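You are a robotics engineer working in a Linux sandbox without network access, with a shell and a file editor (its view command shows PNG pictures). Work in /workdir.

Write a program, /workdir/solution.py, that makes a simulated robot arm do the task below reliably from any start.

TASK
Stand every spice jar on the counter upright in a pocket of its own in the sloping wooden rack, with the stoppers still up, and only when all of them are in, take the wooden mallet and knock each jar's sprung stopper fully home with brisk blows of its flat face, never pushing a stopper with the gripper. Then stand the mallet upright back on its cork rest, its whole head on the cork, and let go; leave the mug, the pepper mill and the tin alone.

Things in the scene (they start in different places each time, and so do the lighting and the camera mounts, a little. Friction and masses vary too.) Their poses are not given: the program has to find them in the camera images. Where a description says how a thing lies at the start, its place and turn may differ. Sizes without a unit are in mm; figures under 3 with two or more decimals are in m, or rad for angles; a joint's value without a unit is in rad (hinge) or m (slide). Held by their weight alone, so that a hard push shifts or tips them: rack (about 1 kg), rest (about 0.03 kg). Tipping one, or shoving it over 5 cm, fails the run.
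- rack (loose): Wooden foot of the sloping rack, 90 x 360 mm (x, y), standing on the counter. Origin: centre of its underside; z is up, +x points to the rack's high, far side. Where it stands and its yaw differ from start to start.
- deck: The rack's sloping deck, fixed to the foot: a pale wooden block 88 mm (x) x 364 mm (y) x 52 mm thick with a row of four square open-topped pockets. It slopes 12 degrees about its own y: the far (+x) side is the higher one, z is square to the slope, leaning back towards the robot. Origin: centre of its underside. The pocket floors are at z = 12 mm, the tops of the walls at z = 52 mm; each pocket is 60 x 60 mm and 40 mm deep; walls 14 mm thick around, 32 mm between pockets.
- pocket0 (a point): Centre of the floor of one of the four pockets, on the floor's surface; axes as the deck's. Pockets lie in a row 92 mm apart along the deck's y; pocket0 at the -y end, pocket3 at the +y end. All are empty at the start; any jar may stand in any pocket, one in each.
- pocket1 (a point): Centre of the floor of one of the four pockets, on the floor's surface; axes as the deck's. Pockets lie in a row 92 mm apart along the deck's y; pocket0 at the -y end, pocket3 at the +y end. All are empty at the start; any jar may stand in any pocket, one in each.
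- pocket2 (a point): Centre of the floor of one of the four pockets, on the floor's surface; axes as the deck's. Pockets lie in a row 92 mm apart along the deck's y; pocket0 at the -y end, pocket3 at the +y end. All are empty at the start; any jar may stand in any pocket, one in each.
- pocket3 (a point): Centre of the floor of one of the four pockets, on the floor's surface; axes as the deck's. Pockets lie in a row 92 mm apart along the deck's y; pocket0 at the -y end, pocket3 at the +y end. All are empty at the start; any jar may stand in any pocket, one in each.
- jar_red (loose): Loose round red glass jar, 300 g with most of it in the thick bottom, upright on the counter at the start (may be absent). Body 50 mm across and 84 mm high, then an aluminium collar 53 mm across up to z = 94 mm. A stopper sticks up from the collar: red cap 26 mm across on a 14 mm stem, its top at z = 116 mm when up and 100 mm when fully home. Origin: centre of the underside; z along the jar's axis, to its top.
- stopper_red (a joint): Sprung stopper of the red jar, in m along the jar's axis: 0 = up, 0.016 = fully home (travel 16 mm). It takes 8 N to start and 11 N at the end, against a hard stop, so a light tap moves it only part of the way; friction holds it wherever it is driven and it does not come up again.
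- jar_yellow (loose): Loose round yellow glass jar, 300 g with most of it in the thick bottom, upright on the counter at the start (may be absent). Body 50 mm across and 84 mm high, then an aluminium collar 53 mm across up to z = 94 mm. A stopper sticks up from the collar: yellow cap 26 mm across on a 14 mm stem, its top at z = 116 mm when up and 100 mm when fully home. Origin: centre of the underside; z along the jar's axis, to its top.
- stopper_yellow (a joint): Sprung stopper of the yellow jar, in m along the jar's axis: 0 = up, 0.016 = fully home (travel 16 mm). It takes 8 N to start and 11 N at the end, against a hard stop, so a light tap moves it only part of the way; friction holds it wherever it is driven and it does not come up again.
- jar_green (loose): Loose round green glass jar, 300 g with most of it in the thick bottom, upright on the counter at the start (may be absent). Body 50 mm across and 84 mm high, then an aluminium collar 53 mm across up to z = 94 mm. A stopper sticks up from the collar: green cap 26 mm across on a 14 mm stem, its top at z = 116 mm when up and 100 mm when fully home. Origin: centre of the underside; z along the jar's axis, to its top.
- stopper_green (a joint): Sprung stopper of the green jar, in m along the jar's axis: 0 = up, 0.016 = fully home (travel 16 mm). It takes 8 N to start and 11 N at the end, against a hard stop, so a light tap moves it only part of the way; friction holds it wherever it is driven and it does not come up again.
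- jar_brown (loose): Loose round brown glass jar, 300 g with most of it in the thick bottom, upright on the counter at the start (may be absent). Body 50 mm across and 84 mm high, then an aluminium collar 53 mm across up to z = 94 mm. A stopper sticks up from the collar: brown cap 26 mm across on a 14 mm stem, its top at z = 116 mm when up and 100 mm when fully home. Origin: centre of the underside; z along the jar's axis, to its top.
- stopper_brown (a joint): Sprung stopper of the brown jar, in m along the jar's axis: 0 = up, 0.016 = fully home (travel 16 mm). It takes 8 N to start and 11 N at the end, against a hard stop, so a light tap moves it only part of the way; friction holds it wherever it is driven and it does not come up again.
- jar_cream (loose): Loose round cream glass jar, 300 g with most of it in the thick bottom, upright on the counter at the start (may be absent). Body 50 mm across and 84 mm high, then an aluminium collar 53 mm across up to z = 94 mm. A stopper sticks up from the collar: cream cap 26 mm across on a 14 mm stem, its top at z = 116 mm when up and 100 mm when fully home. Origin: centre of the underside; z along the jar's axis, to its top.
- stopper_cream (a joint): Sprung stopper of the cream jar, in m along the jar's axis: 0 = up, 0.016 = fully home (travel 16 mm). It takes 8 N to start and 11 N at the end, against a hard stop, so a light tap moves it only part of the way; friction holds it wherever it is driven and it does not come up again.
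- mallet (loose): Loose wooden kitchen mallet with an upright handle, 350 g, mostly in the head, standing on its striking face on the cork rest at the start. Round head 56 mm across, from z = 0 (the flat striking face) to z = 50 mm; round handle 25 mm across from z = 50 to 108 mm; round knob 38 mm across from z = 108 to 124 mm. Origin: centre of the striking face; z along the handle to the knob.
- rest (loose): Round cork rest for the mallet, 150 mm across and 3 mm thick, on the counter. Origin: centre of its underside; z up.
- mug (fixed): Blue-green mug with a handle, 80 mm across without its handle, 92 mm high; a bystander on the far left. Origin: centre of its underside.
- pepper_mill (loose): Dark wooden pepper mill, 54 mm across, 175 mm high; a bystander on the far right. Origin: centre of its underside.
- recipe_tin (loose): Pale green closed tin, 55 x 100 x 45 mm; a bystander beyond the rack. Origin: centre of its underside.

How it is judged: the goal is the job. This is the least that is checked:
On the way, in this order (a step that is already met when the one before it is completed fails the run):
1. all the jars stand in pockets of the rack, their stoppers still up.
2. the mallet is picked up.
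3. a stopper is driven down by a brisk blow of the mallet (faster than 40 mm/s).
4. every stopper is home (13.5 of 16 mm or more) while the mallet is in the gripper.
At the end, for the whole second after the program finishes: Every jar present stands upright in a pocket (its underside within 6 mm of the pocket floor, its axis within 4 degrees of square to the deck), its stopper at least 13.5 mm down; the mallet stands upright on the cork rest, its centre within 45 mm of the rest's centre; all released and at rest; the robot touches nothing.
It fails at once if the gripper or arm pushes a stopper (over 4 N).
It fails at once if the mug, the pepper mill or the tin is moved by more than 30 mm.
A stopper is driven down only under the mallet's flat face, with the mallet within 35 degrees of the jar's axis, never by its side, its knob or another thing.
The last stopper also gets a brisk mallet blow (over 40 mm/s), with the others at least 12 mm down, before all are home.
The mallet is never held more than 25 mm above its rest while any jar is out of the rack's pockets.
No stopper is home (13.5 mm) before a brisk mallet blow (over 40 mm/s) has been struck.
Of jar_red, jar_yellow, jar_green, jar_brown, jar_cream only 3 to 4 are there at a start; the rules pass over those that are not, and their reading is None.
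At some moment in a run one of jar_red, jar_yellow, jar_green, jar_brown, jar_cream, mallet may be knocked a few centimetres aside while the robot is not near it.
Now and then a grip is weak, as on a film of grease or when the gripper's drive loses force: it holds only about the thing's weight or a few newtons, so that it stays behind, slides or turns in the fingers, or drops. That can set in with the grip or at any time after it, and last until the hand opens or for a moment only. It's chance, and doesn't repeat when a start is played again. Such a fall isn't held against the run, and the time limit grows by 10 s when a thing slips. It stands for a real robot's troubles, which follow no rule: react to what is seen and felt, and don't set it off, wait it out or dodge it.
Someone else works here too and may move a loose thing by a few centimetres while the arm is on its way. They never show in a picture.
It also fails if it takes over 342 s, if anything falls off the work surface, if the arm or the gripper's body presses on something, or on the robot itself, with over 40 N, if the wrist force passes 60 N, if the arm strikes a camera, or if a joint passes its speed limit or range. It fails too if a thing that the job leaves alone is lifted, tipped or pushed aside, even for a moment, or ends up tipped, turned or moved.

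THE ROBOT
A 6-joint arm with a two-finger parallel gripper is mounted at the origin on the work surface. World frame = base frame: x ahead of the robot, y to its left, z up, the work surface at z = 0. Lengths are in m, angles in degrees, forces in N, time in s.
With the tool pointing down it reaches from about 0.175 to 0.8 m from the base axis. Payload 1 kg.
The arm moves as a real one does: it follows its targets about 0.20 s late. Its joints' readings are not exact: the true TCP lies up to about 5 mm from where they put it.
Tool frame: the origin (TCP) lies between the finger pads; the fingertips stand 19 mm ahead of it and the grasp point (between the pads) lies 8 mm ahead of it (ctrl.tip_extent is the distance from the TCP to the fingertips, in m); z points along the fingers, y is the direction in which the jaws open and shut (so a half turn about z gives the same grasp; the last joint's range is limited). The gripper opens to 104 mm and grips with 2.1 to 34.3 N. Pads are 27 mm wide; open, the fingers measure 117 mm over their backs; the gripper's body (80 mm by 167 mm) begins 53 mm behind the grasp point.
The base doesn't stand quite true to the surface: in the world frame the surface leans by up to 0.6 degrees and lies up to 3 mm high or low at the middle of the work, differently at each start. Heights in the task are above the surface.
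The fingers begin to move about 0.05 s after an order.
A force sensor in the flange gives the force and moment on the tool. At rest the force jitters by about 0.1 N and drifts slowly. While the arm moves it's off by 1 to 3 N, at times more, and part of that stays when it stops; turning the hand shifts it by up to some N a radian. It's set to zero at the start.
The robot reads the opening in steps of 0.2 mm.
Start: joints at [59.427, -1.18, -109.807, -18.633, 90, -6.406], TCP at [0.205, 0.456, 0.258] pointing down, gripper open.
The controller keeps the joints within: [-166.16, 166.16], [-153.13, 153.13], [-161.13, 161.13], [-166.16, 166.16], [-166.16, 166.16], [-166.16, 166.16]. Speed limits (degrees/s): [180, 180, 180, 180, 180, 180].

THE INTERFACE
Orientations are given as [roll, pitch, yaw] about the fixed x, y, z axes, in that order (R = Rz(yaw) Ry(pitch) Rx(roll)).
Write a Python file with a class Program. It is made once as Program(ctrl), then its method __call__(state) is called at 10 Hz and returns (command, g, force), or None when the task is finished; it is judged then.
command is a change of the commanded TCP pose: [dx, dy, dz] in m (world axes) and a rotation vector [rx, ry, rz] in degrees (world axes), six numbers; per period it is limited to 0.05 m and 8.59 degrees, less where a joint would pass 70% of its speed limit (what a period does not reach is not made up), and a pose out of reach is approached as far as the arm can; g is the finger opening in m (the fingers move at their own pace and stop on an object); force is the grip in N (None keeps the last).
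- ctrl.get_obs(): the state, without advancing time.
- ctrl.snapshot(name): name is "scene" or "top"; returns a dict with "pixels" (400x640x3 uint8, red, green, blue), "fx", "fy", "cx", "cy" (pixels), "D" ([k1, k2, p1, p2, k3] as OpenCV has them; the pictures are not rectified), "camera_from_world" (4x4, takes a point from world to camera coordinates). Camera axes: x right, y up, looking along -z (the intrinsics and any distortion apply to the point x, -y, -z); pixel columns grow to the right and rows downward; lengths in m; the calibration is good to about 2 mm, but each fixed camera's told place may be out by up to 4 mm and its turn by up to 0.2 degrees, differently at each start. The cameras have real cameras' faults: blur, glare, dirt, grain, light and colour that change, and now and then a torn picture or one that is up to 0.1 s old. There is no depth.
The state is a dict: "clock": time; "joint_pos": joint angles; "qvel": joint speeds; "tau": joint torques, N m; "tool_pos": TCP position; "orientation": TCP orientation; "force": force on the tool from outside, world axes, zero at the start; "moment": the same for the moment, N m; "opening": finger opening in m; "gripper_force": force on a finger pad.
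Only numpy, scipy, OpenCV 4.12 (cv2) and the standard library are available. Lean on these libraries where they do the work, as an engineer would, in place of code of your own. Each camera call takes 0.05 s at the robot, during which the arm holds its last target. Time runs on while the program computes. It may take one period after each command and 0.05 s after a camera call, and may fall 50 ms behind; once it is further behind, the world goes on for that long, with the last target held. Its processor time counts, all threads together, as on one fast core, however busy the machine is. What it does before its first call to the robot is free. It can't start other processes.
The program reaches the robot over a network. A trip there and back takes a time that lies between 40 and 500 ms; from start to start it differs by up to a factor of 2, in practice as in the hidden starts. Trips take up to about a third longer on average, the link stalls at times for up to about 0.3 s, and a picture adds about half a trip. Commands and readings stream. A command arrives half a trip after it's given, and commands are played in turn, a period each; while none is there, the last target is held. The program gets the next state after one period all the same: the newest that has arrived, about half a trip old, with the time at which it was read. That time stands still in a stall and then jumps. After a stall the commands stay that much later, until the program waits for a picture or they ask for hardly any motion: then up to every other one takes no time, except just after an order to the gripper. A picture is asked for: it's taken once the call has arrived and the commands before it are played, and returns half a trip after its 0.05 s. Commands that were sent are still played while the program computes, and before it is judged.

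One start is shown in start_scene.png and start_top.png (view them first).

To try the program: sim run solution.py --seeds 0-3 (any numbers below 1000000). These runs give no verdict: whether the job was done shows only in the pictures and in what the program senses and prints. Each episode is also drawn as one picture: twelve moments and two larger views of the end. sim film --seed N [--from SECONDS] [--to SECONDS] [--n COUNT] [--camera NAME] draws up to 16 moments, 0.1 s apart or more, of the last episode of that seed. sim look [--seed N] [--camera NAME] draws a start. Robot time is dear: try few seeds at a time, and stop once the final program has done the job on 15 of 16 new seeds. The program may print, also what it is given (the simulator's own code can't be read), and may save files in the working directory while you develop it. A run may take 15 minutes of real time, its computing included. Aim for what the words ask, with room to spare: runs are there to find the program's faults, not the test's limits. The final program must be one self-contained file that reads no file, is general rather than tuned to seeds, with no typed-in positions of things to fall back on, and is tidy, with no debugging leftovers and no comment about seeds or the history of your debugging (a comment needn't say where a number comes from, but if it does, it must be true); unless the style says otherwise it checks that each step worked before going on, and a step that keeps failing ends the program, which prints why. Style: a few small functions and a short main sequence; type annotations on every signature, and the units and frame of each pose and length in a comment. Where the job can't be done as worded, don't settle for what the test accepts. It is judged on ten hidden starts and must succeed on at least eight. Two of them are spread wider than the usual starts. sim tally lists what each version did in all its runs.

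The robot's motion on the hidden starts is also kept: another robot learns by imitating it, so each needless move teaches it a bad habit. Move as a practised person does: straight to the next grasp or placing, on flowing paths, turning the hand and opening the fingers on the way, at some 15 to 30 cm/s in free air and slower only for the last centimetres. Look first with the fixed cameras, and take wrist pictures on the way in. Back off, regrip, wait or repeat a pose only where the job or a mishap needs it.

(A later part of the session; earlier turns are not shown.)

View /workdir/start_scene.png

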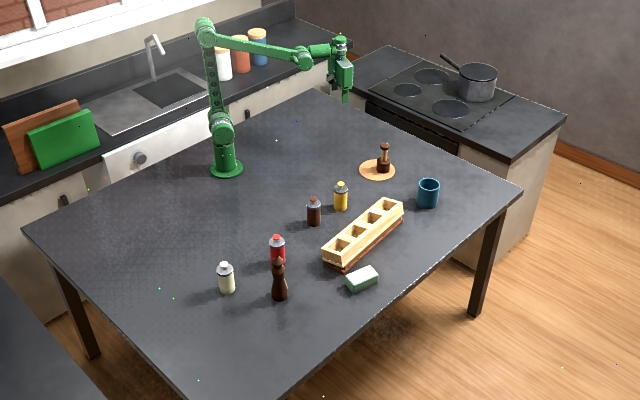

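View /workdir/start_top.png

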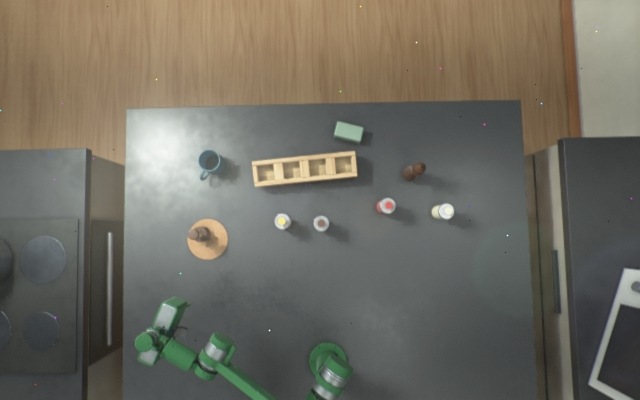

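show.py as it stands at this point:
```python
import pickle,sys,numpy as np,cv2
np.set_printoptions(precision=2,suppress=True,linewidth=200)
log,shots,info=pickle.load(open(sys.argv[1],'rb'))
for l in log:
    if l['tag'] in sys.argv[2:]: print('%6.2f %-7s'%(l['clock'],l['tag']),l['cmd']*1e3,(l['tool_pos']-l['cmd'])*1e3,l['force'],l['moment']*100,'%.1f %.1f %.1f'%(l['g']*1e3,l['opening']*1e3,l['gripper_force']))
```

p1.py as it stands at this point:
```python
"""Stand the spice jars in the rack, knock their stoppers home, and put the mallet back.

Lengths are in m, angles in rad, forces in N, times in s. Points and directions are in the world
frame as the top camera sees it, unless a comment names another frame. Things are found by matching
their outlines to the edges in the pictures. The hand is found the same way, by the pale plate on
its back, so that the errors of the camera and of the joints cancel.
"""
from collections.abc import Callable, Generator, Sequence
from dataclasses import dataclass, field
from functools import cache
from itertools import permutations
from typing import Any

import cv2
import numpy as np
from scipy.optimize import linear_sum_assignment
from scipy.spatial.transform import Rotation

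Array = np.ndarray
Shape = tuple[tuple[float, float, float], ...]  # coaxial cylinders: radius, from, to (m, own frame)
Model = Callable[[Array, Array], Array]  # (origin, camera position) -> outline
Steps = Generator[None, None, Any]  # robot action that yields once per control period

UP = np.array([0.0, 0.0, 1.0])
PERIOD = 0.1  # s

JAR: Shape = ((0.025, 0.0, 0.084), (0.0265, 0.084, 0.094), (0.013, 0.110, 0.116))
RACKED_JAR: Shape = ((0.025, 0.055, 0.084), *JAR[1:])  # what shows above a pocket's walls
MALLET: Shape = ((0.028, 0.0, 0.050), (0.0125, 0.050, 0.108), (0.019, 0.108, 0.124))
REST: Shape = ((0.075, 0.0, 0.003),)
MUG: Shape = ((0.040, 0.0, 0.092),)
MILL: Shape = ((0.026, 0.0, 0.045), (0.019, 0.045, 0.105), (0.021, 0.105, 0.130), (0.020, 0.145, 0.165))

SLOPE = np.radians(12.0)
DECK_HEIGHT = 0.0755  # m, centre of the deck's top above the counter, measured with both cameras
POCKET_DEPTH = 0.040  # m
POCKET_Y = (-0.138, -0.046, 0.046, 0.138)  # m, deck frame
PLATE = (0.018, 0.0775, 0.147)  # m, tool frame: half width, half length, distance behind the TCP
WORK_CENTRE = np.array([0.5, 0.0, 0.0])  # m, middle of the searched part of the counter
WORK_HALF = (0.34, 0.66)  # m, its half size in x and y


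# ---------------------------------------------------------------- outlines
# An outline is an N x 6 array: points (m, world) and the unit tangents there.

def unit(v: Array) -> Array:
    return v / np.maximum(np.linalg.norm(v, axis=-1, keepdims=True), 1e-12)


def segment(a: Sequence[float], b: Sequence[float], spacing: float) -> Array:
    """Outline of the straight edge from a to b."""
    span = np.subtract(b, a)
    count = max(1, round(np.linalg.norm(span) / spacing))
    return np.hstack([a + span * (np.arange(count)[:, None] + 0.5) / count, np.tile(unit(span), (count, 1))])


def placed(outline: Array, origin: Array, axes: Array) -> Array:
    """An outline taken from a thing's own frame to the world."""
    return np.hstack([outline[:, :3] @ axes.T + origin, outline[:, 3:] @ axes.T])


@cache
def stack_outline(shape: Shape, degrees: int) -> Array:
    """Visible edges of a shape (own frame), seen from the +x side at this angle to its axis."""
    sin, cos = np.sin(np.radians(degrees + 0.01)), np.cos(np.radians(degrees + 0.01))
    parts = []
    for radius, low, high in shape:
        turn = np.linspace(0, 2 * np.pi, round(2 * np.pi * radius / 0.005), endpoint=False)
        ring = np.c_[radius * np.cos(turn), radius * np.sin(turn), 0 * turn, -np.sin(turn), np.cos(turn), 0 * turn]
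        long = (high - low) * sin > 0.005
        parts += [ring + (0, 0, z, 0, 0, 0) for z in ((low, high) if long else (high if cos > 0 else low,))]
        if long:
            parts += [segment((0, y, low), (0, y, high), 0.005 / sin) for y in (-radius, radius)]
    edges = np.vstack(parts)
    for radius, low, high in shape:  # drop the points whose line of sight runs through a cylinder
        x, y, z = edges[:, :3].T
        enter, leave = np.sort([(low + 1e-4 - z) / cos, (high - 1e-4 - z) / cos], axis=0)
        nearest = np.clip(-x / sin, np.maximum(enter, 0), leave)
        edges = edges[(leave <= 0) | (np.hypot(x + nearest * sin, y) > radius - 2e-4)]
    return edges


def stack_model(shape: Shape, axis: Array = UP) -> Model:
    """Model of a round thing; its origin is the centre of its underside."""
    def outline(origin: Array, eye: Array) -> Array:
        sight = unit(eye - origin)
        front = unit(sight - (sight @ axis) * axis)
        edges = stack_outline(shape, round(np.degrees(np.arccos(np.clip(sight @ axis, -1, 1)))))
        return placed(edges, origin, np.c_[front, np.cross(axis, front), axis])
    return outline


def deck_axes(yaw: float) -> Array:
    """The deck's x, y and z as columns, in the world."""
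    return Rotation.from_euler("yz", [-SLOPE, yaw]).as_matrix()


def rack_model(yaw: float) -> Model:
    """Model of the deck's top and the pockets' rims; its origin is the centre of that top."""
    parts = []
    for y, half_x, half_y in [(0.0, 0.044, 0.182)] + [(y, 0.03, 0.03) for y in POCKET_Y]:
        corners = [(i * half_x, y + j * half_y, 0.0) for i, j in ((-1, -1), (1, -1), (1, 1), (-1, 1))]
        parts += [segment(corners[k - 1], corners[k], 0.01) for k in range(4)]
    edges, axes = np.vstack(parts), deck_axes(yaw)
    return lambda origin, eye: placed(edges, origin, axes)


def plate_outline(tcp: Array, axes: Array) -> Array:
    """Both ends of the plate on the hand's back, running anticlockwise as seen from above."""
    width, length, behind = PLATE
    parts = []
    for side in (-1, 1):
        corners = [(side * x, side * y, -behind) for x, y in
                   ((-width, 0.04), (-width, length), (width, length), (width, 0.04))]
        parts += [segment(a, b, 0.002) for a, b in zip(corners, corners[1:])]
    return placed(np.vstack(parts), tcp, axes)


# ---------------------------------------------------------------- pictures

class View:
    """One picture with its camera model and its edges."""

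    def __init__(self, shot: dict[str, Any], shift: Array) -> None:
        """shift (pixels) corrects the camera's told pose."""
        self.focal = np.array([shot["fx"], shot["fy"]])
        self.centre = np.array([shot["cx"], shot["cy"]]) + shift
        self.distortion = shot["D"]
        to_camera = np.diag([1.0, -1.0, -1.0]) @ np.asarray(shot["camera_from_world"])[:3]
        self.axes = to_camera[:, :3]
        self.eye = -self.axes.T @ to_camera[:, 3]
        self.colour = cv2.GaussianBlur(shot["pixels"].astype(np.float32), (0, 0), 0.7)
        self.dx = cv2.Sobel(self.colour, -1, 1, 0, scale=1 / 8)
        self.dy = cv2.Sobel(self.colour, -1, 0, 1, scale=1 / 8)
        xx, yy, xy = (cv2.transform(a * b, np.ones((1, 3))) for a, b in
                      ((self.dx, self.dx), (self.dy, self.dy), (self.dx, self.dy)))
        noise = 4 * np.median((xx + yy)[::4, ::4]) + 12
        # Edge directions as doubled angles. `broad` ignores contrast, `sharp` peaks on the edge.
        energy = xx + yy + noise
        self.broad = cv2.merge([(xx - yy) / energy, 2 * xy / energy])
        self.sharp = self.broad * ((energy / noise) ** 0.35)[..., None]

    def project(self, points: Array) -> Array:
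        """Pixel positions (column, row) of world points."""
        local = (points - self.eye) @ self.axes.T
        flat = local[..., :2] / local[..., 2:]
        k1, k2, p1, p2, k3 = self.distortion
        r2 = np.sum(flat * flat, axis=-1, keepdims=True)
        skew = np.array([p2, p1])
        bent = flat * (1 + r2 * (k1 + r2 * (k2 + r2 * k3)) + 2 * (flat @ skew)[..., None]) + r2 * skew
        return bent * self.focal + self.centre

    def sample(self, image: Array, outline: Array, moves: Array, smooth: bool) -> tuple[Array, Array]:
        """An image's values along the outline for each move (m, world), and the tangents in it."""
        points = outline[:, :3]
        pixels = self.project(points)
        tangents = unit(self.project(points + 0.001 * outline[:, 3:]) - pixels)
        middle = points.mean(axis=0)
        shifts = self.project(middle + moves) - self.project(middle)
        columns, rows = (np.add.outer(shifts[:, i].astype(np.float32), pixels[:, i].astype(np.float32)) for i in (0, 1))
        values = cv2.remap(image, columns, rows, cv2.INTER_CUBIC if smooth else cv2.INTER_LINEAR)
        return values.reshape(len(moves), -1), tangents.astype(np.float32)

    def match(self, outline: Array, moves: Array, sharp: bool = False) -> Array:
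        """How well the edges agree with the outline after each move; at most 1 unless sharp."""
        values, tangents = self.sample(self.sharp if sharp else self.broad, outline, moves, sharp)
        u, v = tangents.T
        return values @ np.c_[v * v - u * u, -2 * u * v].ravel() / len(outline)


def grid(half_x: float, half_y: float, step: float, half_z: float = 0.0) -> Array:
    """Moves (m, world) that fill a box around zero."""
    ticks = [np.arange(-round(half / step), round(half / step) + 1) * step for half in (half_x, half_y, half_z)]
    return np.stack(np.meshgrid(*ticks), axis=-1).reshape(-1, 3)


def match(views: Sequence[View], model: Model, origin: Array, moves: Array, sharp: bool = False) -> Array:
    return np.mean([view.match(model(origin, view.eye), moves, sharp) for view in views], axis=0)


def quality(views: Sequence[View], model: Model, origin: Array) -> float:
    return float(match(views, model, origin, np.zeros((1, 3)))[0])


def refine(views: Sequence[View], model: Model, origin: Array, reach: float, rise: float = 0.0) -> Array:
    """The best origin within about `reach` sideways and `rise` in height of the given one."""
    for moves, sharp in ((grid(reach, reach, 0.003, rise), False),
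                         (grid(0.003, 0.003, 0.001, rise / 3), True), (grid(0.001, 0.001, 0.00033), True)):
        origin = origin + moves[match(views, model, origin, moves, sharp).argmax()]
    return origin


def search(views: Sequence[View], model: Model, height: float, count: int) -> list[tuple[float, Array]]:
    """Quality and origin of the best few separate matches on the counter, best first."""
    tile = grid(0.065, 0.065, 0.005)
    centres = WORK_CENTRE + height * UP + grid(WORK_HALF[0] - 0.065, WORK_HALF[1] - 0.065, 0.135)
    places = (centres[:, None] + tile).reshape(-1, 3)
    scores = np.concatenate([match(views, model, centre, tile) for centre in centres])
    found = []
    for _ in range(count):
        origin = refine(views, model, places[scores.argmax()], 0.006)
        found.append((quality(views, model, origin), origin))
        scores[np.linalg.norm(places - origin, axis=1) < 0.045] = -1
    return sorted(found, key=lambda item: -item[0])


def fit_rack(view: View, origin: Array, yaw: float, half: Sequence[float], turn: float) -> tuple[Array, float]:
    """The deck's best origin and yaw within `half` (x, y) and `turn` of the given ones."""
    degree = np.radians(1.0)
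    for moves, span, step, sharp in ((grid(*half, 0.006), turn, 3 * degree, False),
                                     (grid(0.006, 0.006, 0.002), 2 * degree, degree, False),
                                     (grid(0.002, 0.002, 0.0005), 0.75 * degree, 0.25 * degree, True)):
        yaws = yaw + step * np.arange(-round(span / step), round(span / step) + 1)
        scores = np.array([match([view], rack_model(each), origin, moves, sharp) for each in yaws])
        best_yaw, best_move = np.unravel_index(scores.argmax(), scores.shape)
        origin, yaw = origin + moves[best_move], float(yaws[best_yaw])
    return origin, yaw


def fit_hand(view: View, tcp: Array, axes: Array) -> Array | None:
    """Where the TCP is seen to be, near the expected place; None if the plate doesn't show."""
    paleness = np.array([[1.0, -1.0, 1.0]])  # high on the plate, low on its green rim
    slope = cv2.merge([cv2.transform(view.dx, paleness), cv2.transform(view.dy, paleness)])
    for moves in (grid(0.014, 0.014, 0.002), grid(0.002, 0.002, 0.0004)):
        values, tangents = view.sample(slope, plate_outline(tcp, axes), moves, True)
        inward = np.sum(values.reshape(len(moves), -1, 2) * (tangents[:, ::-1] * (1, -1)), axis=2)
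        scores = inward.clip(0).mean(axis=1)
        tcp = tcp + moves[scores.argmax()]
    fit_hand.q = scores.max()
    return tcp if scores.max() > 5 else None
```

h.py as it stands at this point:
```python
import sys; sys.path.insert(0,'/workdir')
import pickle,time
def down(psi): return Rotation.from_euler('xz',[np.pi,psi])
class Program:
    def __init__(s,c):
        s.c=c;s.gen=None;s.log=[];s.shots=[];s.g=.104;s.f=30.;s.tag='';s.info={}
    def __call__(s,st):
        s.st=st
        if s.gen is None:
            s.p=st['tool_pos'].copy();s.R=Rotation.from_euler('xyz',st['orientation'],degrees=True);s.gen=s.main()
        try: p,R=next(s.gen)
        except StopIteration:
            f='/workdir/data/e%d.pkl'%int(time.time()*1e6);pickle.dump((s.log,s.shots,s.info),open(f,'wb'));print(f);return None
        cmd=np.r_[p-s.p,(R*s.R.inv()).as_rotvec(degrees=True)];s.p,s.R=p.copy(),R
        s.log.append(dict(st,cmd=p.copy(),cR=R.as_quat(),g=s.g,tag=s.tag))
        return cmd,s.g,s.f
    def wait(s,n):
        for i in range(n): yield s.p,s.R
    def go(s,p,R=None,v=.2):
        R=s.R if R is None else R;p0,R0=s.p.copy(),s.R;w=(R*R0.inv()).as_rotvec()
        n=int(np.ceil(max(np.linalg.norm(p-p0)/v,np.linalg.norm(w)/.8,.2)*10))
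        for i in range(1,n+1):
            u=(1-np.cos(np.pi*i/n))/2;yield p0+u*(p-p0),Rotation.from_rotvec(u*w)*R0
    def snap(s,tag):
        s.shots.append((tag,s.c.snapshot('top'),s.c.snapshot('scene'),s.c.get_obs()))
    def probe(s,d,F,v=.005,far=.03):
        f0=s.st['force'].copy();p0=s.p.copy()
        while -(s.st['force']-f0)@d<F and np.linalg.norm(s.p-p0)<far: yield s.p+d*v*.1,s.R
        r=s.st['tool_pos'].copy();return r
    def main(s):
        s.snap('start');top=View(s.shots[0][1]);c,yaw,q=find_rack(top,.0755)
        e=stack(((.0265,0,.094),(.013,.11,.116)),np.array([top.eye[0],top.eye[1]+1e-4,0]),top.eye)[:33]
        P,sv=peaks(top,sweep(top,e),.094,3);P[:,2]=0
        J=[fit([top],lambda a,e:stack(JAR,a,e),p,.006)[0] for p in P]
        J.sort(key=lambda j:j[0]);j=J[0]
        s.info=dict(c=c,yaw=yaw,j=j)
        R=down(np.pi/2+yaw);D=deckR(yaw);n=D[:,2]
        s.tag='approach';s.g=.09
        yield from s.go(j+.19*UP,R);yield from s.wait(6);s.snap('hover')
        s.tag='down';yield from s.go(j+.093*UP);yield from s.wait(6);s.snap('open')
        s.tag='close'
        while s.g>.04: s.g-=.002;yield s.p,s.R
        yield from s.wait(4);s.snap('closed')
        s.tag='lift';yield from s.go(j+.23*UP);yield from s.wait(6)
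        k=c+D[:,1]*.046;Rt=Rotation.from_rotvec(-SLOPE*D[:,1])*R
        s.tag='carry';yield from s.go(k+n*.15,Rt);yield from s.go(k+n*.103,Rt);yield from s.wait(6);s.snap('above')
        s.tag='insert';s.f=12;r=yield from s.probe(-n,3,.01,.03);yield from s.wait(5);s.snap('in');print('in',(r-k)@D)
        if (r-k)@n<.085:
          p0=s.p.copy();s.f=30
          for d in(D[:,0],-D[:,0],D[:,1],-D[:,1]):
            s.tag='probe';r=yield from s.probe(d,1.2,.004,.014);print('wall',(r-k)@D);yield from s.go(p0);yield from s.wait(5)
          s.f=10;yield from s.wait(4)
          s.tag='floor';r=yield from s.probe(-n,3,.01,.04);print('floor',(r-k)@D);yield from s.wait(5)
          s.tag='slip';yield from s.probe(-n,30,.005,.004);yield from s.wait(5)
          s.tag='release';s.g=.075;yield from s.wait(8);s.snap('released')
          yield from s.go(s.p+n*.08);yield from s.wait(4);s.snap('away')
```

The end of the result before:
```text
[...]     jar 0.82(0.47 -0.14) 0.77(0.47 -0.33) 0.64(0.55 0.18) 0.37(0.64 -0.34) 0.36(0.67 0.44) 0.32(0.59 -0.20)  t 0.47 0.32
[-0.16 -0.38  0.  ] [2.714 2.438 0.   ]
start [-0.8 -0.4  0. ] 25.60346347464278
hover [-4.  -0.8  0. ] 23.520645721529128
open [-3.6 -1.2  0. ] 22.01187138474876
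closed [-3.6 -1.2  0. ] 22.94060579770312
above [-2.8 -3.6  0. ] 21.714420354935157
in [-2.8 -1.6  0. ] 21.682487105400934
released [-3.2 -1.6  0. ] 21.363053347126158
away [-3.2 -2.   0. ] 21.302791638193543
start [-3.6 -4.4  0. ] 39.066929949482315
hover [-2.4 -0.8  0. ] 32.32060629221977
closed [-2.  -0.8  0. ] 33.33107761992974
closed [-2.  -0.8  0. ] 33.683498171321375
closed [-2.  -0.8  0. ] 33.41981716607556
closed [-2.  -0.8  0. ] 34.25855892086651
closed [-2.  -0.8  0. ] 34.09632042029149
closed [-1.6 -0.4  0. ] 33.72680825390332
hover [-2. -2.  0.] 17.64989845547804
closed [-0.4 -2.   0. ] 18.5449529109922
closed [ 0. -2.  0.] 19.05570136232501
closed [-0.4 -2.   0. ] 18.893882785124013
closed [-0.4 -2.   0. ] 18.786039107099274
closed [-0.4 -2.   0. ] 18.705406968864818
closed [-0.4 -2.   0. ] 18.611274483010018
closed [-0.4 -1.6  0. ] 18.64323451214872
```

```bash
cd /workdir; python3 - <<'E'
t=open('p1.py').read()
t=t.replace('''def search(views: Sequence[View], model: Model, height: float, count: int) -> list[tuple[float, Array]]:
    """Quality and origin of the best few separate matches on the counter, best first."""''','''def search(views: Sequence[View], model: Model, height: float, count: int, taken: Array) -> list[tuple[float, Array]]:
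    """Quality and origin of the best few matches on the counter clear of the taken posts, best first."""''')
t=t.replace('''    found = []
    for _ in range(count):
        origin = refine(views, model, places[scores.argmax()], 0.006)
''','''    for x, y, radius, _ in taken:
        scores[np.hypot(places[:, 0] - x, places[:, 1] - y) < radius + 0.015] = -1
    found = []
    for _ in range(count):
        origin = refine(views, model, places[scores.argmax()], 0.006, 0.003)
''')
t=t.replace("    fit_hand.q = scores.max()\n","").replace("scores.max() > 5","scores.max() > 7")
t=t.replace('''

# ---------------------------------------------------------------- outlines''','''
TIP = 0.019  # m, fingertips ahead of the TCP
# Boxes around fingers, body and wrist camera (m, tool frame): centre x, half x, half y, lowest z.
HAND_BOXES = ((0.0, 0.0135, 0.054, TIP), (0.0, 0.026, 0.0835, -0.045), (-0.04, 0.036, 0.022, -0.06))
SENSOR_BEHIND = 0.20  # m, force sensor behind the TCP
OPENING = 0.082  # m, on the way to a grasp
GRIP = 34.0  # N
FAST, NEAR, SLOW, CREEP = 0.28, 0.16, 0.05, 0.02  # m/s
TURN_RATE = np.radians(75.0)  # rad/s
MARGIN = 0.025  # m, kept from other things in passing
HOME_FORCE = 17.0  # N, well over a stopper's 11 N, so only its hard stop can give it
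MAX_MISHAPS = 7


class Mishap(Exception):
    """A step did not work; the text says what was seen or felt."""


# ---------------------------------------------------------------- outlines''')
open('p1.py','w').write(t)
E
cat > p2.py <<'E'


# ---------------------------------------------------------------- what stands where
# A post is an upright cylinder around something to keep clear of: x, y, radius, top (m, world).

@dataclass(eq=False)
class Thing:
    shape: Shape
    origin: Array  # m, world: centre of its underside
    axis: Array = field(default_factory=UP.copy)  # world
    clarity: float = 0.0  # how well it matched in the scene camera when it was found

    @property
    def model(self) -> Model:
        return stack_model(self.shape, self.axis)

    @property
    def lying(self) -> bool:
        return self.axis[2] < 0.5

    def point(self, along: float) -> Array:
        """The point (m, world) so far along its axis."""
        return self.origin + along * self.axis

    def posts(self) -> list[Array]:
        lean = np.hypot(*self.axis[:2])
        return [np.r_[self.point(along)[:2], radius, self.point(along)[2] + radius * lean]
                for radius, low, high in self.shape for along in ((low, high) if self.lying else (high,))]


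class Counter:
    """The cameras and what they last showed."""

    def __init__(self, ctrl: Any) -> None:
        self.ctrl = ctrl
        self.shifts = {"top": np.zeros(2), "scene": np.zeros(2)}  # pixels
        self.deck = WORK_CENTRE + DECK_HEIGHT * UP  # m, world: centre of the deck's top
        self.yaw = 0.0  # rad, of the deck
        self.bystanders: list[Thing] = []
        self.rest: Thing | None = None
        self.mallet: Thing | None = None
        self.jars: list[Thing] = []  # those still on the counter
        self.filled: set[int] = set()  # pockets with a jar
        self.jar_count = 0

    def look(self, camera: str, frames: int = 1) -> View:
        shots = [self.ctrl.snapshot(camera) for _ in range(frames)]
        if frames > 1:
            shots[0] = {**shots[0], "pixels": np.median([shot["pixels"] for shot in shots], axis=0)}
        return View(shots[0], self.shifts[camera])

    @property
    def normal(self) -> Array:
        return deck_axes(self.yaw)[:, 2]

    def floor(self, pocket: int) -> Array:
        """Centre of a pocket's floor (m, world)."""
        return self.deck + deck_axes(self.yaw) @ (0.0, POCKET_Y[pocket], -POCKET_DEPTH)

    def racked(self, pocket: int) -> Thing:
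        return Thing(RACKED_JAR, self.floor(pocket), self.normal)

    def rack_posts(self) -> list[Array]:
        row = deck_axes(self.yaw)[:2, 1]
        return [np.r_[self.deck[:2] + y * row, 0.048, DECK_HEIGHT] for y in np.linspace(-0.15, 0.15, 7)]

    def posts(self, but: Sequence[Thing | None] = (), also: Sequence[Thing] = ()) -> Array:
        things = [*self.bystanders, self.mallet, *self.jars, *map(self.racked, self.filled), *also]
        return np.array(self.rack_posts() + [post for thing in things if thing and thing not in but
                                             for post in thing.posts()])

    def find_rack(self, top: View, scene: View) -> None:
        """Find the deck anywhere, and shift the scene camera's picture to agree with the top's."""
        half, turn = ((0.09, 0.09), 0.3) if self.jar_count else ((0.3, 0.36), 0.7)
        self.deck, self.yaw = fit_rack(top, self.deck, self.yaw, half, turn)
        if quality([top], rack_model(self.yaw), self.deck) < 0.4:
            raise Mishap("the rack is not to be seen")
        from_side, _ = fit_rack(scene, self.deck, self.yaw, (0.03, 0.03), 0.0)
        shift = scene.project(from_side) - scene.project(self.deck)
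        scene.centre += shift
        self.shifts["scene"] += shift

    def track_rack(self, top: View) -> None:
        """Follow the deck if it has been moved; a part hidden by the arm must not pull the fit."""
        before = quality([top], rack_model(self.yaw), self.deck)
        deck, yaw = fit_rack(top, self.deck, self.yaw, (0.06, 0.06), 0.16)
        if quality([top], rack_model(yaw), deck) > before + 0.02:
            self.deck, self.yaw = deck, yaw

    def seated(self, views: Sequence[View], pocket: int) -> Thing | None:
        """The jar that stands in this pocket, if one does."""
        jar = self.racked(pocket)
        jar.origin = refine(views, jar.model, jar.origin, 0.003, 0.003)
        note("seated", pocket, [round(quality([v], jar.model, jar.origin), 2) for v in views], (jar.origin - self.floor(pocket)) * 1e3)
        return jar if quality(views, jar.model, jar.origin) > 0.45 else None

    def find(self, views: Sequence[View], shape: Shape, least: float, count: int = 1,
             also: Sequence[Thing] = ()) -> list[Thing]:
        """Up to `count` upright things of a shape that match with at least this quality."""
        model = stack_model(shape)
        found = search(views, model, 0.0, count, self.posts(also=also))
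        note("find", len(shape), shape[0], [(round(q, 2), o) for q, o in found])
        return [Thing(shape, origin, clarity=quality(views[1:], model, origin)) for q, origin in found if q >= least]

    def find_lying(self, views: Sequence[View], shape: Shape) -> list[Thing]:
        return []

    def survey(self) -> None:
        """Find everything afresh; the hand must be empty and out of the way."""
        views = self.look("top", 3), self.look("scene")
        self.find_rack(*views)
        self.jars, self.mallet = [], None
        self.filled = {pocket for pocket in range(4) if self.jar_count and self.seated(views, pocket)}
        self.rest, = self.find(views, REST, -1.0)
        self.bystanders = self.bystanders or self.find(views, MUG, 0.4)
        self.jars = self.find(views, JAR, 0.40, 4 - len(self.filled), [Thing(MUG, self.rest.origin)])
        mallets = self.find(views, MALLET, 0.36) or self.find_lying(views, MALLET)
        if not mallets:
            raise Mishap("the mallet is not to be seen")
        self.mallet = mallets[0]
        if not self.jar_count:
            self.bystanders += self.find(views, MILL, 0.0, also=[self.rest])
        if len(self.jars) + len(self.filled) < self.jar_count:
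            self.jars += self.find_lying(views, JAR)
        seen = len(self.jars) + len(self.filled)
        if seen < max(3, self.jar_count):
            raise Mishap(f"only {seen} jars are to be seen")
        self.jar_count = seen

    def follow(self, scene: View, thing: Thing) -> bool:
        """Update a thing that may have been moved a few centimetres; False if it doesn't show."""
        before = quality([scene], thing.model, thing.origin)
        origin = refine([scene], thing.model, thing.origin, 0.06)
        after = quality([scene], thing.model, origin)
        note("follow", len(thing.shape), round(thing.clarity, 2), round(before, 2), round(after, 2), (origin - thing.origin) * 1e3)
        if np.linalg.norm(origin - thing.origin) > 0.005 and after > max(before + 0.1, 0.7 * thing.clarity, 0.3):
            thing.origin, thing.clarity = origin, after
            return True
        return max(before, after * (np.linalg.norm(origin - thing.origin) < 0.005)) > 0.6 * thing.clarity


# ---------------------------------------------------------------- planning
# A pose is 6 numbers: the TCP (m, world), the lean of the hand from straight down as a horizontal
# rotation vector (rad, world x and y), and its yaw (rad).

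def make_pose(tcp: Array, axis: Array, yaw: float) -> Array:
    """Pose with the hand pointing down along `axis` (a world direction, upward)."""
    return np.r_[tcp, unit(np.cross(UP, axis))[:2] * np.arccos(np.clip(axis[2], -1, 1)), yaw]


def attitude(pose: Array) -> Rotation:
    return Rotation.from_rotvec([*pose[3:5], 0.0]) * Rotation.from_euler("xz", [np.pi, pose[5]])


def hand_axis(pose: Array) -> Array:
    return attitude(pose).apply(-UP)


def shifted(pose: Array, move: Array) -> Array:
    """The pose moved by `move` (m, world)."""
    return pose + np.r_[move, 0.0, 0.0, 0.0]


def grasp_yaw(tcp: Array, posts: Array, wanted: float) -> tuple[float, float]:
    """A yaw near `wanted` that leaves a downward hand room at `tcp`, and what it costs."""
    yaws = wanted + np.radians(np.arange(-120, 121, 7.5))
    yaws = yaws[np.abs(np.arctan2(tcp[1], tcp[0]) - yaws) < np.radians(155)][:, None]  # last joint's range
    dx, dy = (posts[:, :2] - tcp[:2]).T
    x, y = dx * np.cos(yaws) + dy * np.sin(yaws), dx * np.sin(yaws) - dy * np.cos(yaws)
    room = np.full(len(yaws), 0.02)
    for centre, half_x, half_y, lowest in HAND_BOXES:
        beside = np.hypot((abs(x - centre) - half_x).clip(0), (abs(y) - half_y).clip(0)) - posts[:, 2]
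        room = np.minimum(room, np.maximum(beside, tcp[2] - lowest - posts[:, 3]).min(axis=1))
    costs = 20 * (0.02 - room) + 0.03 * abs(yaws[:, 0] - wanted)
    return float(yaws[costs.argmin(), 0]), float(costs.min())


def arch(start: Array, goal: Array, posts: Array, hang: float) -> list[tuple[float, float]]:
    """Share of the way and height (m) of the corners of the lowest arch that clears the posts.

    The path is that of the lowest carried point, `hang` below the TCP.
    """
    shares = np.linspace(0, 1, 31)
    distance = np.linalg.norm((start + shares[:, None] * (goal - start))[:, None, :2] - posts[:, :2], axis=2)
    heights = np.zeros(len(shares))
    for radius, above in ((0.028, 0.0), (0.05, hang - TIP), (0.085, hang + 0.03)):  # load, fingers, body
        needed, reach = posts[:, 3] + MARGIN - above, posts[:, 2] + radius + MARGIN
        for end, point in ((0, start), (-1, goal)):  # a post beside an end counts only where it gets nearer
            reach = np.where(point[2] < needed, np.minimum(reach, distance[end] - 0.003), reach)
        heights = np.maximum(heights, (needed * (distance < reach)).max(axis=1))
    heights[0], heights[-1] = start[2], goal[2]
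    corners, here = [], 0
    while here < len(shares) - 1:  # upper convex hull
        here += 1 + int(np.argmax((heights[here + 1:] - heights[here]) / (shares[here + 1:] - shares[here])))
        corners.append((shares[here], heights[here]))
    return corners


def next_jar(counter: Counter, tcp: Array) -> tuple[Thing, int]:
    """The jar and pocket to begin with, in the order that keeps grasps roomy and paths low and short."""
    jars = counter.jars
    free = sorted(set(range(4)) - counter.filled)
    squares = [[np.sum((counter.floor(pocket) - jar.origin) ** 2) for pocket in free] for jar in jars]
    pockets = [free[i] for i in linear_sum_assignment(squares)[1]]

    @cache
    def cost(i: int, done: frozenset[int]) -> float:
        posts = counter.posts([jars[k] for k in (i, *done)], [counter.racked(pockets[k]) for k in done])
        corners = arch(jars[i].origin + 0.03 * UP, counter.floor(pockets[i]) + 0.06 * counter.normal, posts, JAR_GRIP.hang)
        return max(height for _, height in corners) + grasp_yaw(jars[i].point(JAR_GRIP.hang), posts, counter.yaw + np.pi / 2)[1]

    def total(order: tuple[int, ...]) -> float:
        starts = [tcp] + [counter.floor(pockets[i]) for i in order]
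        return sum(cost(i, frozenset(order[:n])) + 0.15 * np.linalg.norm(jars[i].origin - starts[n])
                   for n, i in enumerate(order))

    first = min(permutations(range(len(jars))), key=total)[0]
    return jars[first], pockets[first]


# ---------------------------------------------------------------- the arm

@dataclass(frozen=True)
class Grip:
    hang: float  # m, from the thing's underside to the TCP
    width: float  # m, of the thing between the pads


JAR_GRIP = Grip(0.090, 0.053)  # on the collar, the palm 19 mm above the stopper
MALLET_GRIP = Grip(0.116, 0.038)  # on the knob


class Arm:
    """Turns paths into one command a period, and watches the load."""

    def __init__(self, state: dict[str, Any]) -> None:
        self.state = self.earlier = state
        self.pose = make_pose(state["tool_pos"], UP, np.radians(state["orientation"][2]))  # where it is sent
        self.bias = np.zeros(3)  # m, world: the TCP as seen minus as read
        self.command = np.zeros(6)
        self.opening = state["opening"]
        self.load: Thing | None = None  # what is held, and where it was taken from
        self.offset = np.zeros(3)  # m, tool frame: the load's underside
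        self.width = 0.0  # m, opening with the load

    @property
    def tcp(self) -> Array:
        """Where the TCP was at the last reading (m, world)."""
        return self.state["tool_pos"] + self.bias

    def feel(self, state: dict[str, Any]) -> None:
        self.earlier, self.state = self.state, state

    def step(self, pose: Array) -> Steps:
        turn = attitude(pose) * attitude(self.pose).inv()
        self.command, self.pose = np.r_[pose[:3] - self.pose[:3], turn.as_rotvec(degrees=True)], pose
        yield
        if self.load and self.state["opening"] < self.width - 0.004:
            self.load = None
            raise Mishap("the load slipped out of the fingers")

    def wait(self, periods: int) -> Steps:
        for _ in range(periods):
            yield from self.step(self.pose)

    def move(self, *legs: tuple[Array, float], until: Callable[[], bool] | None = None) -> Steps:
        """Flow through (pose, speed) legs with rounded corners; True if `until` ended it."""
        poses = np.array([self.pose] + [pose for pose, _ in legs])
        changes = np.diff(poses, axis=0)
        times = np.maximum(np.linalg.norm(changes[:, :3], axis=1) / [speed for _, speed in legs],
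                           np.linalg.norm(changes[:, 3:], axis=1) / TURN_RATE)
        times = np.r_[0.0, np.cumsum(times + 1e-6)]
        ticks = np.arange(-2, np.ceil(times[-1] / PERIOD) + 4) * PERIOD
        path = [np.convolve(np.interp(ticks, times, each), (0.2, 0.3, 0.3, 0.2), "valid") for each in poses.T]
        for pose in np.transpose(path):
            yield from self.step(pose)
            if until and until():
                return True
        return False

    def settle(self, until: Callable[[], bool] | None = None) -> Steps:
        """Let the arm catch up with its target; True if `until` ended it."""
        for period in range(15):
            yield from self.step(self.pose)
            if until and until():
                return True
            elapsed = self.state["clock"] - self.earlier["clock"]
            moved = np.linalg.norm(self.state["tool_pos"] - self.earlier["tool_pos"])
            if period > 0 and moved < 0.025 * elapsed and np.linalg.norm(self.tcp - self.pose[:3]) < 0.01:
                break
        return False

    def travel(self, goal: Array, posts: Array, lift: float) -> Steps:
        """Rise by `lift` along the hand's axis, then arch over the posts to the goal."""
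        hang = self.offset[2] if self.load else TIP
        start = shifted(self.pose, lift * hand_axis(self.pose))
        low, far = (pose[:3] - hang * hand_axis(pose) for pose in (start, goal))
        legs = [(start, NEAR if self.load else FAST)]
        for share, height in arch(low, far, posts, hang):
            pose = start + share * (goal - start)
            legs.append((shifted(pose, (height - low[2] - share * (far[2] - low[2])) * UP), FAST))
        yield from self.move(*legs)

    def holding_at(self, underside: Array, axis: Array, yaw: float) -> Array:
        """The pose that puts the load's underside at this point (m, world)."""
        pose = make_pose(underside, axis, yaw)
        return shifted(pose, -attitude(pose).apply(self.offset))

    def pressed(self, axis: Array, force: float) -> Callable[[], bool]:
        """A test for a push on the hand along `axis` (world) of more than `force` from now on."""
        before = self.state["force"]
        return lambda: (self.state["force"] - before) @ axis > force

    def locate(self, top: View, state: dict[str, Any]) -> None:
        """Take the place of the resting hand from a picture made at this state."""
        axes = Rotation.from_euler("xyz", state["orientation"], degrees=True).as_matrix()
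        seen = fit_hand(top, state["tool_pos"] + self.bias, axes)
        if seen is not None:
            self.bias = seen - state["tool_pos"]
        note("locate", seen is not None, self.bias * 1e3, (state["tool_pos"] + self.bias - self.pose[:3]) * 1e3)
        self.pose = np.r_[state["tool_pos"] + self.bias, self.pose[3:]]

    def release(self) -> Steps:
        self.load, self.opening = None, OPENING
        for _ in range(10):
            yield from self.step(self.pose)
            if self.state["opening"] > self.width + 0.004:
                return
        raise Mishap("the fingers do not open")


# ---------------------------------------------------------------- the job

def look_at_hand(arm: Arm, counter: Counter) -> View:
    top = counter.look("top")
    arm.locate(top, counter.ctrl.get_obs())
    return top


def reach_over(arm: Arm, counter: Counter, thing: Thing, grip: Grip, lift: float) -> Steps:
    """Go to just above a standing thing; returns the yaw to grasp it with."""
    posts = counter.posts([thing])
    yaw, _ = grasp_yaw(thing.point(grip.hang), posts, counter.yaw + np.pi / 2)
    arm.opening = OPENING
    yield from arm.travel(make_pose(thing.point(thing.shape[-1][2] + TIP + 0.03), UP, yaw), posts, lift)


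def grasp(arm: Arm, counter: Counter, scene: View, thing: Thing, grip: Grip) -> Steps:
    """From just above a standing thing, go down to where this picture shows it and take it."""
    if not counter.follow(scene, thing):
        raise Mishap("the thing to grasp is not where it was")
    yaw, _ = grasp_yaw(thing.point(grip.hang), counter.posts([thing]), arm.pose[5])
    goal = make_pose(thing.point(grip.hang), UP, yaw)
    if np.linalg.norm(goal[:2] - arm.pose[:2]) > 0.008 or abs(yaw - arm.pose[5]) > 0.2:
        yield from arm.move((np.r_[goal[:2], arm.pose[2], goal[3:]], NEAR))
    bumped = arm.pressed(UP, 6.0)
    if (yield from arm.move((goal, NEAR), until=bumped)) or (yield from arm.settle(bumped)):
        raise Mishap("the fingers struck something on the way down")
    yield from close_on(arm, counter, thing, grip)


def close_on(arm: Arm, counter: Counter, thing: Thing, grip: Grip) -> Steps:
    """Close the fingers, and meanwhile see where between them the thing stands."""
    arm.opening = grip.width - 0.009  # no further, so that they cannot snap shut on a stopper
    yield from arm.wait(1)
    look_at_hand(arm, counter)
    for _ in range(8):
        yield from arm.wait(1)
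        if arm.state["gripper_force"] > GRIP / 2:
            break
    note("closed", arm.state["opening"], arm.state["gripper_force"])
    if abs(arm.state["opening"] - grip.width) > 0.004:
        raise Mishap(f"the fingers closed to {1000 * arm.state['opening']:.0f} mm")
    arm.offset = attitude(arm.pose).inv().apply(thing.origin - arm.pose[:3]) * (1, 0, 1)  # the jaws centre it in y
    arm.load, arm.width = thing, arm.state["opening"]
    note("offset", arm.offset * 1e3)


def lower(arm: Arm, goal: Array, axis: Array, beyond: float) -> Steps:
    """Lower the load towards `goal` and at most `beyond` past it, until it touches.

    Returns how far above the goal it stopped (m).
    """
    gap = (arm.pose[:3] - goal[:3]) @ axis
    touched = arm.pressed(axis, 4.0)
    yield from arm.move((shifted(goal, (gap - 0.004) * axis), SLOW), (shifted(goal, 0.003 * axis), SLOW),
                        (shifted(goal, -beyond * axis), CREEP), until=touched)
    height = (arm.tcp - goal[:3]) @ axis
    note("lower", (arm.tcp - goal[:3]) * 1e3, arm.state["force"])
    yield from arm.step(shifted(goal, (height - 0.001) * axis))
    return height


def rack_jar(arm: Arm, counter: Counter, lift: float) -> Steps:
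    """Take the next jar to its pocket."""
    jar, pocket = next_jar(counter, arm.pose[:3])
    yield from reach_over(arm, counter, jar, JAR_GRIP, lift)
    scene = counter.look("scene")
    for other in (*counter.jars, counter.mallet):
        if other is not jar:
            counter.follow(scene, other)
    yield from grasp(arm, counter, scene, jar, JAR_GRIP)

    def seat(height: float) -> Array:
        return arm.holding_at(counter.floor(pocket) + height * counter.normal, counter.normal, counter.yaw + np.pi / 2)

    yield from arm.travel(seat(POCKET_DEPTH + 0.018), counter.posts([jar]), 0.03)
    yield from arm.settle()
    counter.track_rack(look_at_hand(arm, counter))
    height = yield from lower(arm, seat(0.0), counter.normal, 0.016)
    if height > POCKET_DEPTH - 0.012:
        raise Mishap("the jar does not go into its pocket")
    yield from arm.release()
    counter.jars.remove(jar)
    counter.filled.add(pocket)


def take_mallet(arm: Arm, counter: Counter, lift: float) -> Steps:
    """Make sure that all the jars are in, then pick up the mallet."""
    yield from reach_over(arm, counter, counter.mallet, MALLET_GRIP, lift)
    views = counter.look("top"), counter.look("scene")
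    counter.track_rack(views[0])
    if not all([counter.seated(views, pocket) for pocket in counter.filled]):
        raise Mishap("a jar is not seated in its pocket")
    yield from grasp(arm, counter, views[1], counter.mallet, MALLET_GRIP)


def knock(arm: Arm, counter: Counter, pocket: int, first: bool) -> Steps:
    """Strike a stopper until the blow meets its hard stop."""
    def face_at(height: float) -> Array:
        return arm.holding_at(counter.racked(pocket).point(height), counter.normal, counter.yaw + np.pi / 2)

    yield from arm.travel(face_at(0.150), counter.posts([arm.load]), 0.03 if first else 0.0)
    if first:
        yield from arm.settle()
        counter.track_rack(look_at_hand(arm, counter))
    depth = 0.012  # m, aimed past the hard stop: the arm gives way by about this much
    for _ in range(4):
        before, peak = arm.state["force"], [0.0]

        def record() -> bool:
            peak.append((arm.state["force"] - before) @ counter.normal)
            return False

        yield from arm.move((face_at(0.100 - depth), FAST), until=record)
        yield from arm.move((arm.pose, FAST), until=record)
        yield from arm.move((face_at(0.150), FAST), until=record)
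        note("blow", pocket, np.array(peak))
        if max(peak) > HOME_FORCE:
            return
        depth += 0.005
    raise Mishap("a stopper does not reach its stop")


def return_mallet(arm: Arm, counter: Counter) -> Steps:
    """Stand the mallet in the middle of its rest."""
    def stand(height: float) -> Array:
        return arm.holding_at(counter.rest.point(0.003 + height), UP, yaw)

    posts = counter.posts([arm.load])
    yaw, _ = grasp_yaw(counter.rest.point(MALLET_GRIP.hang), posts, arm.pose[5])
    yield from arm.travel(stand(0.025), posts, 0.0)
    yield from arm.settle()
    counter.follow(counter.look("scene"), counter.rest)
    yield from lower(arm, stand(0.0), UP, 0.035)
    yield from arm.release()
    counter.mallet.origin = counter.rest.point(0.003)
    yield from arm.move((shifted(arm.pose, 0.08 * UP), NEAR))
    if not counter.follow(counter.look("scene"), counter.mallet):
        raise Mishap("the mallet does not stand on its rest")


def job(arm: Arm, counter: Counter) -> Steps:
    counter.survey()
    look_at_hand(arm, counter)
    lift = 0.0
    try:
        while counter.jars:
            yield from rack_jar(arm, counter, lift)
            lift = 0.075
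        yield from take_mallet(arm, counter, lift)
        for n, pocket in enumerate(sorted(counter.filled, reverse=True)):
            yield from knock(arm, counter, pocket, n == 0)
        yield from return_mallet(arm, counter)
    except Mishap as why:
        print("Mishap", why, arm.state["clock"])
        yield from arm.wait(0)
        arm.load = None
        yield from arm.move((shifted(arm.pose, 0.05 * UP), NEAR))
        yield from arm.wait(10)


class Program:
    def __init__(self, ctrl: Any) -> None:
        cv2.setNumThreads(1)
        self.counter = Counter(ctrl)
        self.arm: Arm | None = None
        self.steps: Steps | None = None

    def __call__(self, state: dict[str, Any]) -> tuple[Array, float, float] | None:
        if self.arm is None:
            self.arm = Arm(state)
            self.steps = job(self.arm, self.counter)
        self.arm.feel(state)
        try:
            next(self.steps)
        except StopIteration:
            return None
        return self.arm.command, self.arm.opening, GRIP
E
cat > dev.py <<'E'


import pickle, time, traceback
np.set_printoptions(precision=3, suppress=True, linewidth=250)
NOTES=[]; NOW=[0]
def note(*a): NOTES.append('%.1f '%NOW[0]+' '.join(map(str,a)))
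class Spy:
    def __init__(s,c): s.c=c; s.shots=[]
    def snapshot(s,n):
        x=s.c.snapshot(n); s.shots.append((n,x,s.c.get_obs())); return x
    def get_obs(s): return s.c.get_obs()
Base=Program
class Program(Base):
    def __init__(s,c):
        s.spy=Spy(c); s.log=[]; Base.__init__(s,s.spy)
    def __call__(s,st):
        NOW[0]=st['clock']
        try: r=Base.__call__(s,st)
        except Exception: traceback.print_exc(); print(traceback.format_exc()); r=None
        g=s.steps; names=[]
        while g is not None and hasattr(g,'gi_code'): names.append(g.gi_code.co_name); g=g.gi_yieldfrom
        s.log.append(dict(st,cmd=s.arm.pose[:3]-s.arm.bias,pose=s.arm.pose,g=s.arm.opening,tag='/'.join(names[1:-1])))
        if r is None:
            f='/workdir/data/e%d.pkl'%int(time.time()*1e6); pickle.dump((s.log,s.spy.shots,NOTES),open(f,'wb')); print(f)
        return r
E
cat > go.sh <<'E'
#!/bin/bash
# usage: go.sh seeds [extra.py]
cd /workdir; cat p1.py p2.py dev.py $2 > run.py; sim run run.py --seeds $1 > run.log
python3 - <<'P'
import re,os
t=open('run.log').read()
for b in re.split(r'(?m)^(?=seed \d+:)',t):
    m=re.match(r'seed (\d+):',b);f=re.search(r'/workdir/data/e\d+.pkl',b)
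    if m and f: os.rename(f[0],f'data/r{m[1]}.pkl')
print(re.sub(r'(?m)^ +/workdir/data/e.*\n|^  printed:\n','',t).replace("peaks (forces smoothed over 0.04 s; joint_speed as a share of its limit): ",""))
P
E
chmod +x go.sh
cat > show.py <<'E'
import pickle,sys,numpy as np
np.set_printoptions(precision=1,suppress=True,linewidth=200)
log,shots,notes=pickle.load(open(f'/workdir/data/r{sys.argv[1]}.pkl','rb'))
if len(sys.argv)==2: print('\n'.join(notes))
else:
  for l in log:
    if float(sys.argv[2])<=l['clock']<=float(sys.argv[3]): print('%6.2f %-28s'%(l['clock'],l['tag'][-28:]),l['cmd']*1e3,l['tool_pos']*1e3,l['force'],l['moment']*100,'%.0f %.1f %.1f'%(l['g']*1e3,l['opening']*1e3,l['gripper_force']))
E
./go.sh 4; python3 show.py 4
```

```text
seed 4: ran (51.43 s, 0.97 s of it while the program computed)
  {'wrist_N': 17.36, 'joint_speed': 0.26}
seed 4 drawn, picture: /workdir/pics/film_25_4.png
1 run

0.0 find 1 (0.075, 0.0, 0.003) [(0.86, array([0.521, 0.257, 0.002]))]
0.0 find 1 (0.04, 0.0, 0.092) [(0.62, array([ 0.721,  0.422, -0.004]))]
0.0 find 3 (0.025, 0.0, 0.084) [(0.81, array([ 0.551, -0.095,  0.002])), (0.79, array([ 0.425, -0.228,  0.002])), (0.78, array([0.464, 0.066, 0.002])), (0.65, array([0.367, 0.266, 0.001]))]
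0.0 find 3 (0.028, 0.0, 0.05) [(0.52, array([0.551, 0.262, 0.004]))]
0.0 find 4 (0.026, 0.0, 0.045) [(0.36, array([ 0.715, -0.354, -0.004]))]
0.0 locate True [-0.8 -0.4  0. ] [-0.791 -0.39   0.04 ]
3.0 follow 3 0.72 0.7 0.71 [1.   0.33 0.  ]
3.0 follow 3 0.68 0.72 0.72 [0.34 0.33 0.  ]
3.0 follow 3 0.67 0.66 0.67 [ 1.33 -1.    0.  ]
3.0 follow 3 0.62 0.61 0.62 [-0.33  1.66  0.  ]
3.0 follow 3 0.57 0.58 0.58 [ 0.   -0.67  0.  ]
4.5 locate True [-1.2  0.4  0. ] [1.091 1.395 0.905]
4.8 closed 0.052204999999999994 33.98314576596022
4.8 offset [-1.56  -0.    90.905]
7.1 locate True [-3.2 -1.6  0. ] [-2.069 -2.832 -0.197]
9.1 lower [ 1.468 -0.141  0.074] [-1.312 -1.068  0.456]
10.8 follow 3 0.72 0.7 0.69 [ 0.67 -0.67  0.  ]
10.8 follow 3 0.68 0.51 0.54 [2.33 0.   0.  ]
10.8 follow 3 0.62 0.61 0.61 [-0.33  1.66  0.  ]
10.8 follow 3 0.67 0.64 0.64 [0.67 0.33 0.  ]
12.2 locate True [-2.4  0.   0. ] [1.259 0.799 0.357]
12.4 closed 0.052204999999999994 33.99947516620159
12.4 offset [-1.    -0.    90.357]
14.2 locate True [-3.6 -1.2  0. ] [-1.584  0.338 -0.171]
16.2 lower [ 2.321 -0.33   1.541] [-4.594  0.201  4.103]
17.7 follow 3 0.68 0.66 0.67 [0.34 0.33 0.  ]
17.7 follow 3 0.62 0.63 0.63 [-0.33  1.66  0.  ]
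17.7 follow 3 0.72 0.68 0.69 [-0.66  0.33  0.  ]
19.1 locate True [-4. -2.  0.] [-0.2   -1.19   0.183]
19.4 closed 0.052204999999999994 34.000022700056434
19.4 offset [ 1.207 -0.    90.183]
20.8 locate True [-3.6 -2.4  0. ] [ 0.1   -0.438 -0.366]
22.6 lower [1.285 0.205 2.3  ] [-2.708  0.598  3.245]
24.4 follow 3 0.62 0.62 0.62 [-0.33  1.66  0.  ]
24.4 follow 3 0.68 0.64 0.65 [1.33 0.34 0.  ]
25.8 locate True [-3.6 -1.2  0. ] [0.424 1.355 0.414]
26.1 closed 0.052204999999999994 33.98286678828299
26.1 offset [-1.407 -0.    90.414]
27.8 locate True [-4.  -0.4  0. ] [-1.236  0.03  -0.509]
29.6 lower [1.491 0.734 1.522] [-1.238  0.345 -0.323]
32.2 seated 0 [0.91, 0.47] [ 5.33 -0.33  2.  ]
32.2 seated 1 [0.94, 0.42] [ 5.67 -0.33  3.  ]
32.2 seated 2 [0.9, 0.43] [ 6.66 -0.33  1.  ]
32.2 seated 3 [0.72, 0.33] [ 5.33 -0.67  1.  ]
32.2 follow 3 0.62 0.61 0.6 [-0.33  1.33  0.  ]
33.7 locate True [-1.6  0.   0. ] [3.213 1.264 0.504]
34.1 closed 0.037232999999999995 33.86698666960001
34.1 offset [ -1.79   -0.    116.504]
36.1 locate True [-3.2 -0.8  0. ] [-1.887 -0.291 -0.438]
37.9 blow 3 [ 0.    -0.021 -0.018  1.729  0.413  1.471  9.25   9.872 15.172 15.65  17.271 17.271 17.047 16.825 11.835  4.312 -1.984]
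40.2 blow 2 [ 0.    -0.822 -0.231 -0.019 -0.325  1.643  1.019  5.56  11.033 10.709 15.823 17.743 17.38  11.824  4.042 -1.872 -0.402]
42.5 blow 1 [ 0.     0.474  0.166  0.353  1.501  1.631  0.651  9.91  10.343 17.531 19.119 18.462 20.919 20.145  8.007 -0.323  0.105]
44.8 blow 0 [ 0.     1.051  1.237  1.055  2.257  1.053  0.695  9.544 11.    16.513 18.075 18.323 18.39  17.762  8.968 -0.583 -0.386]
47.3 follow 1 0.78 0.82 0.82 [ 0.33 -1.    0.  ]
48.7 lower [ 1.574  0.417 -0.954] [-1.651 -0.353  3.68 ]
49.9 follow 3 0.62 0.43 0.53 [3.   1.67 0.  ]
```

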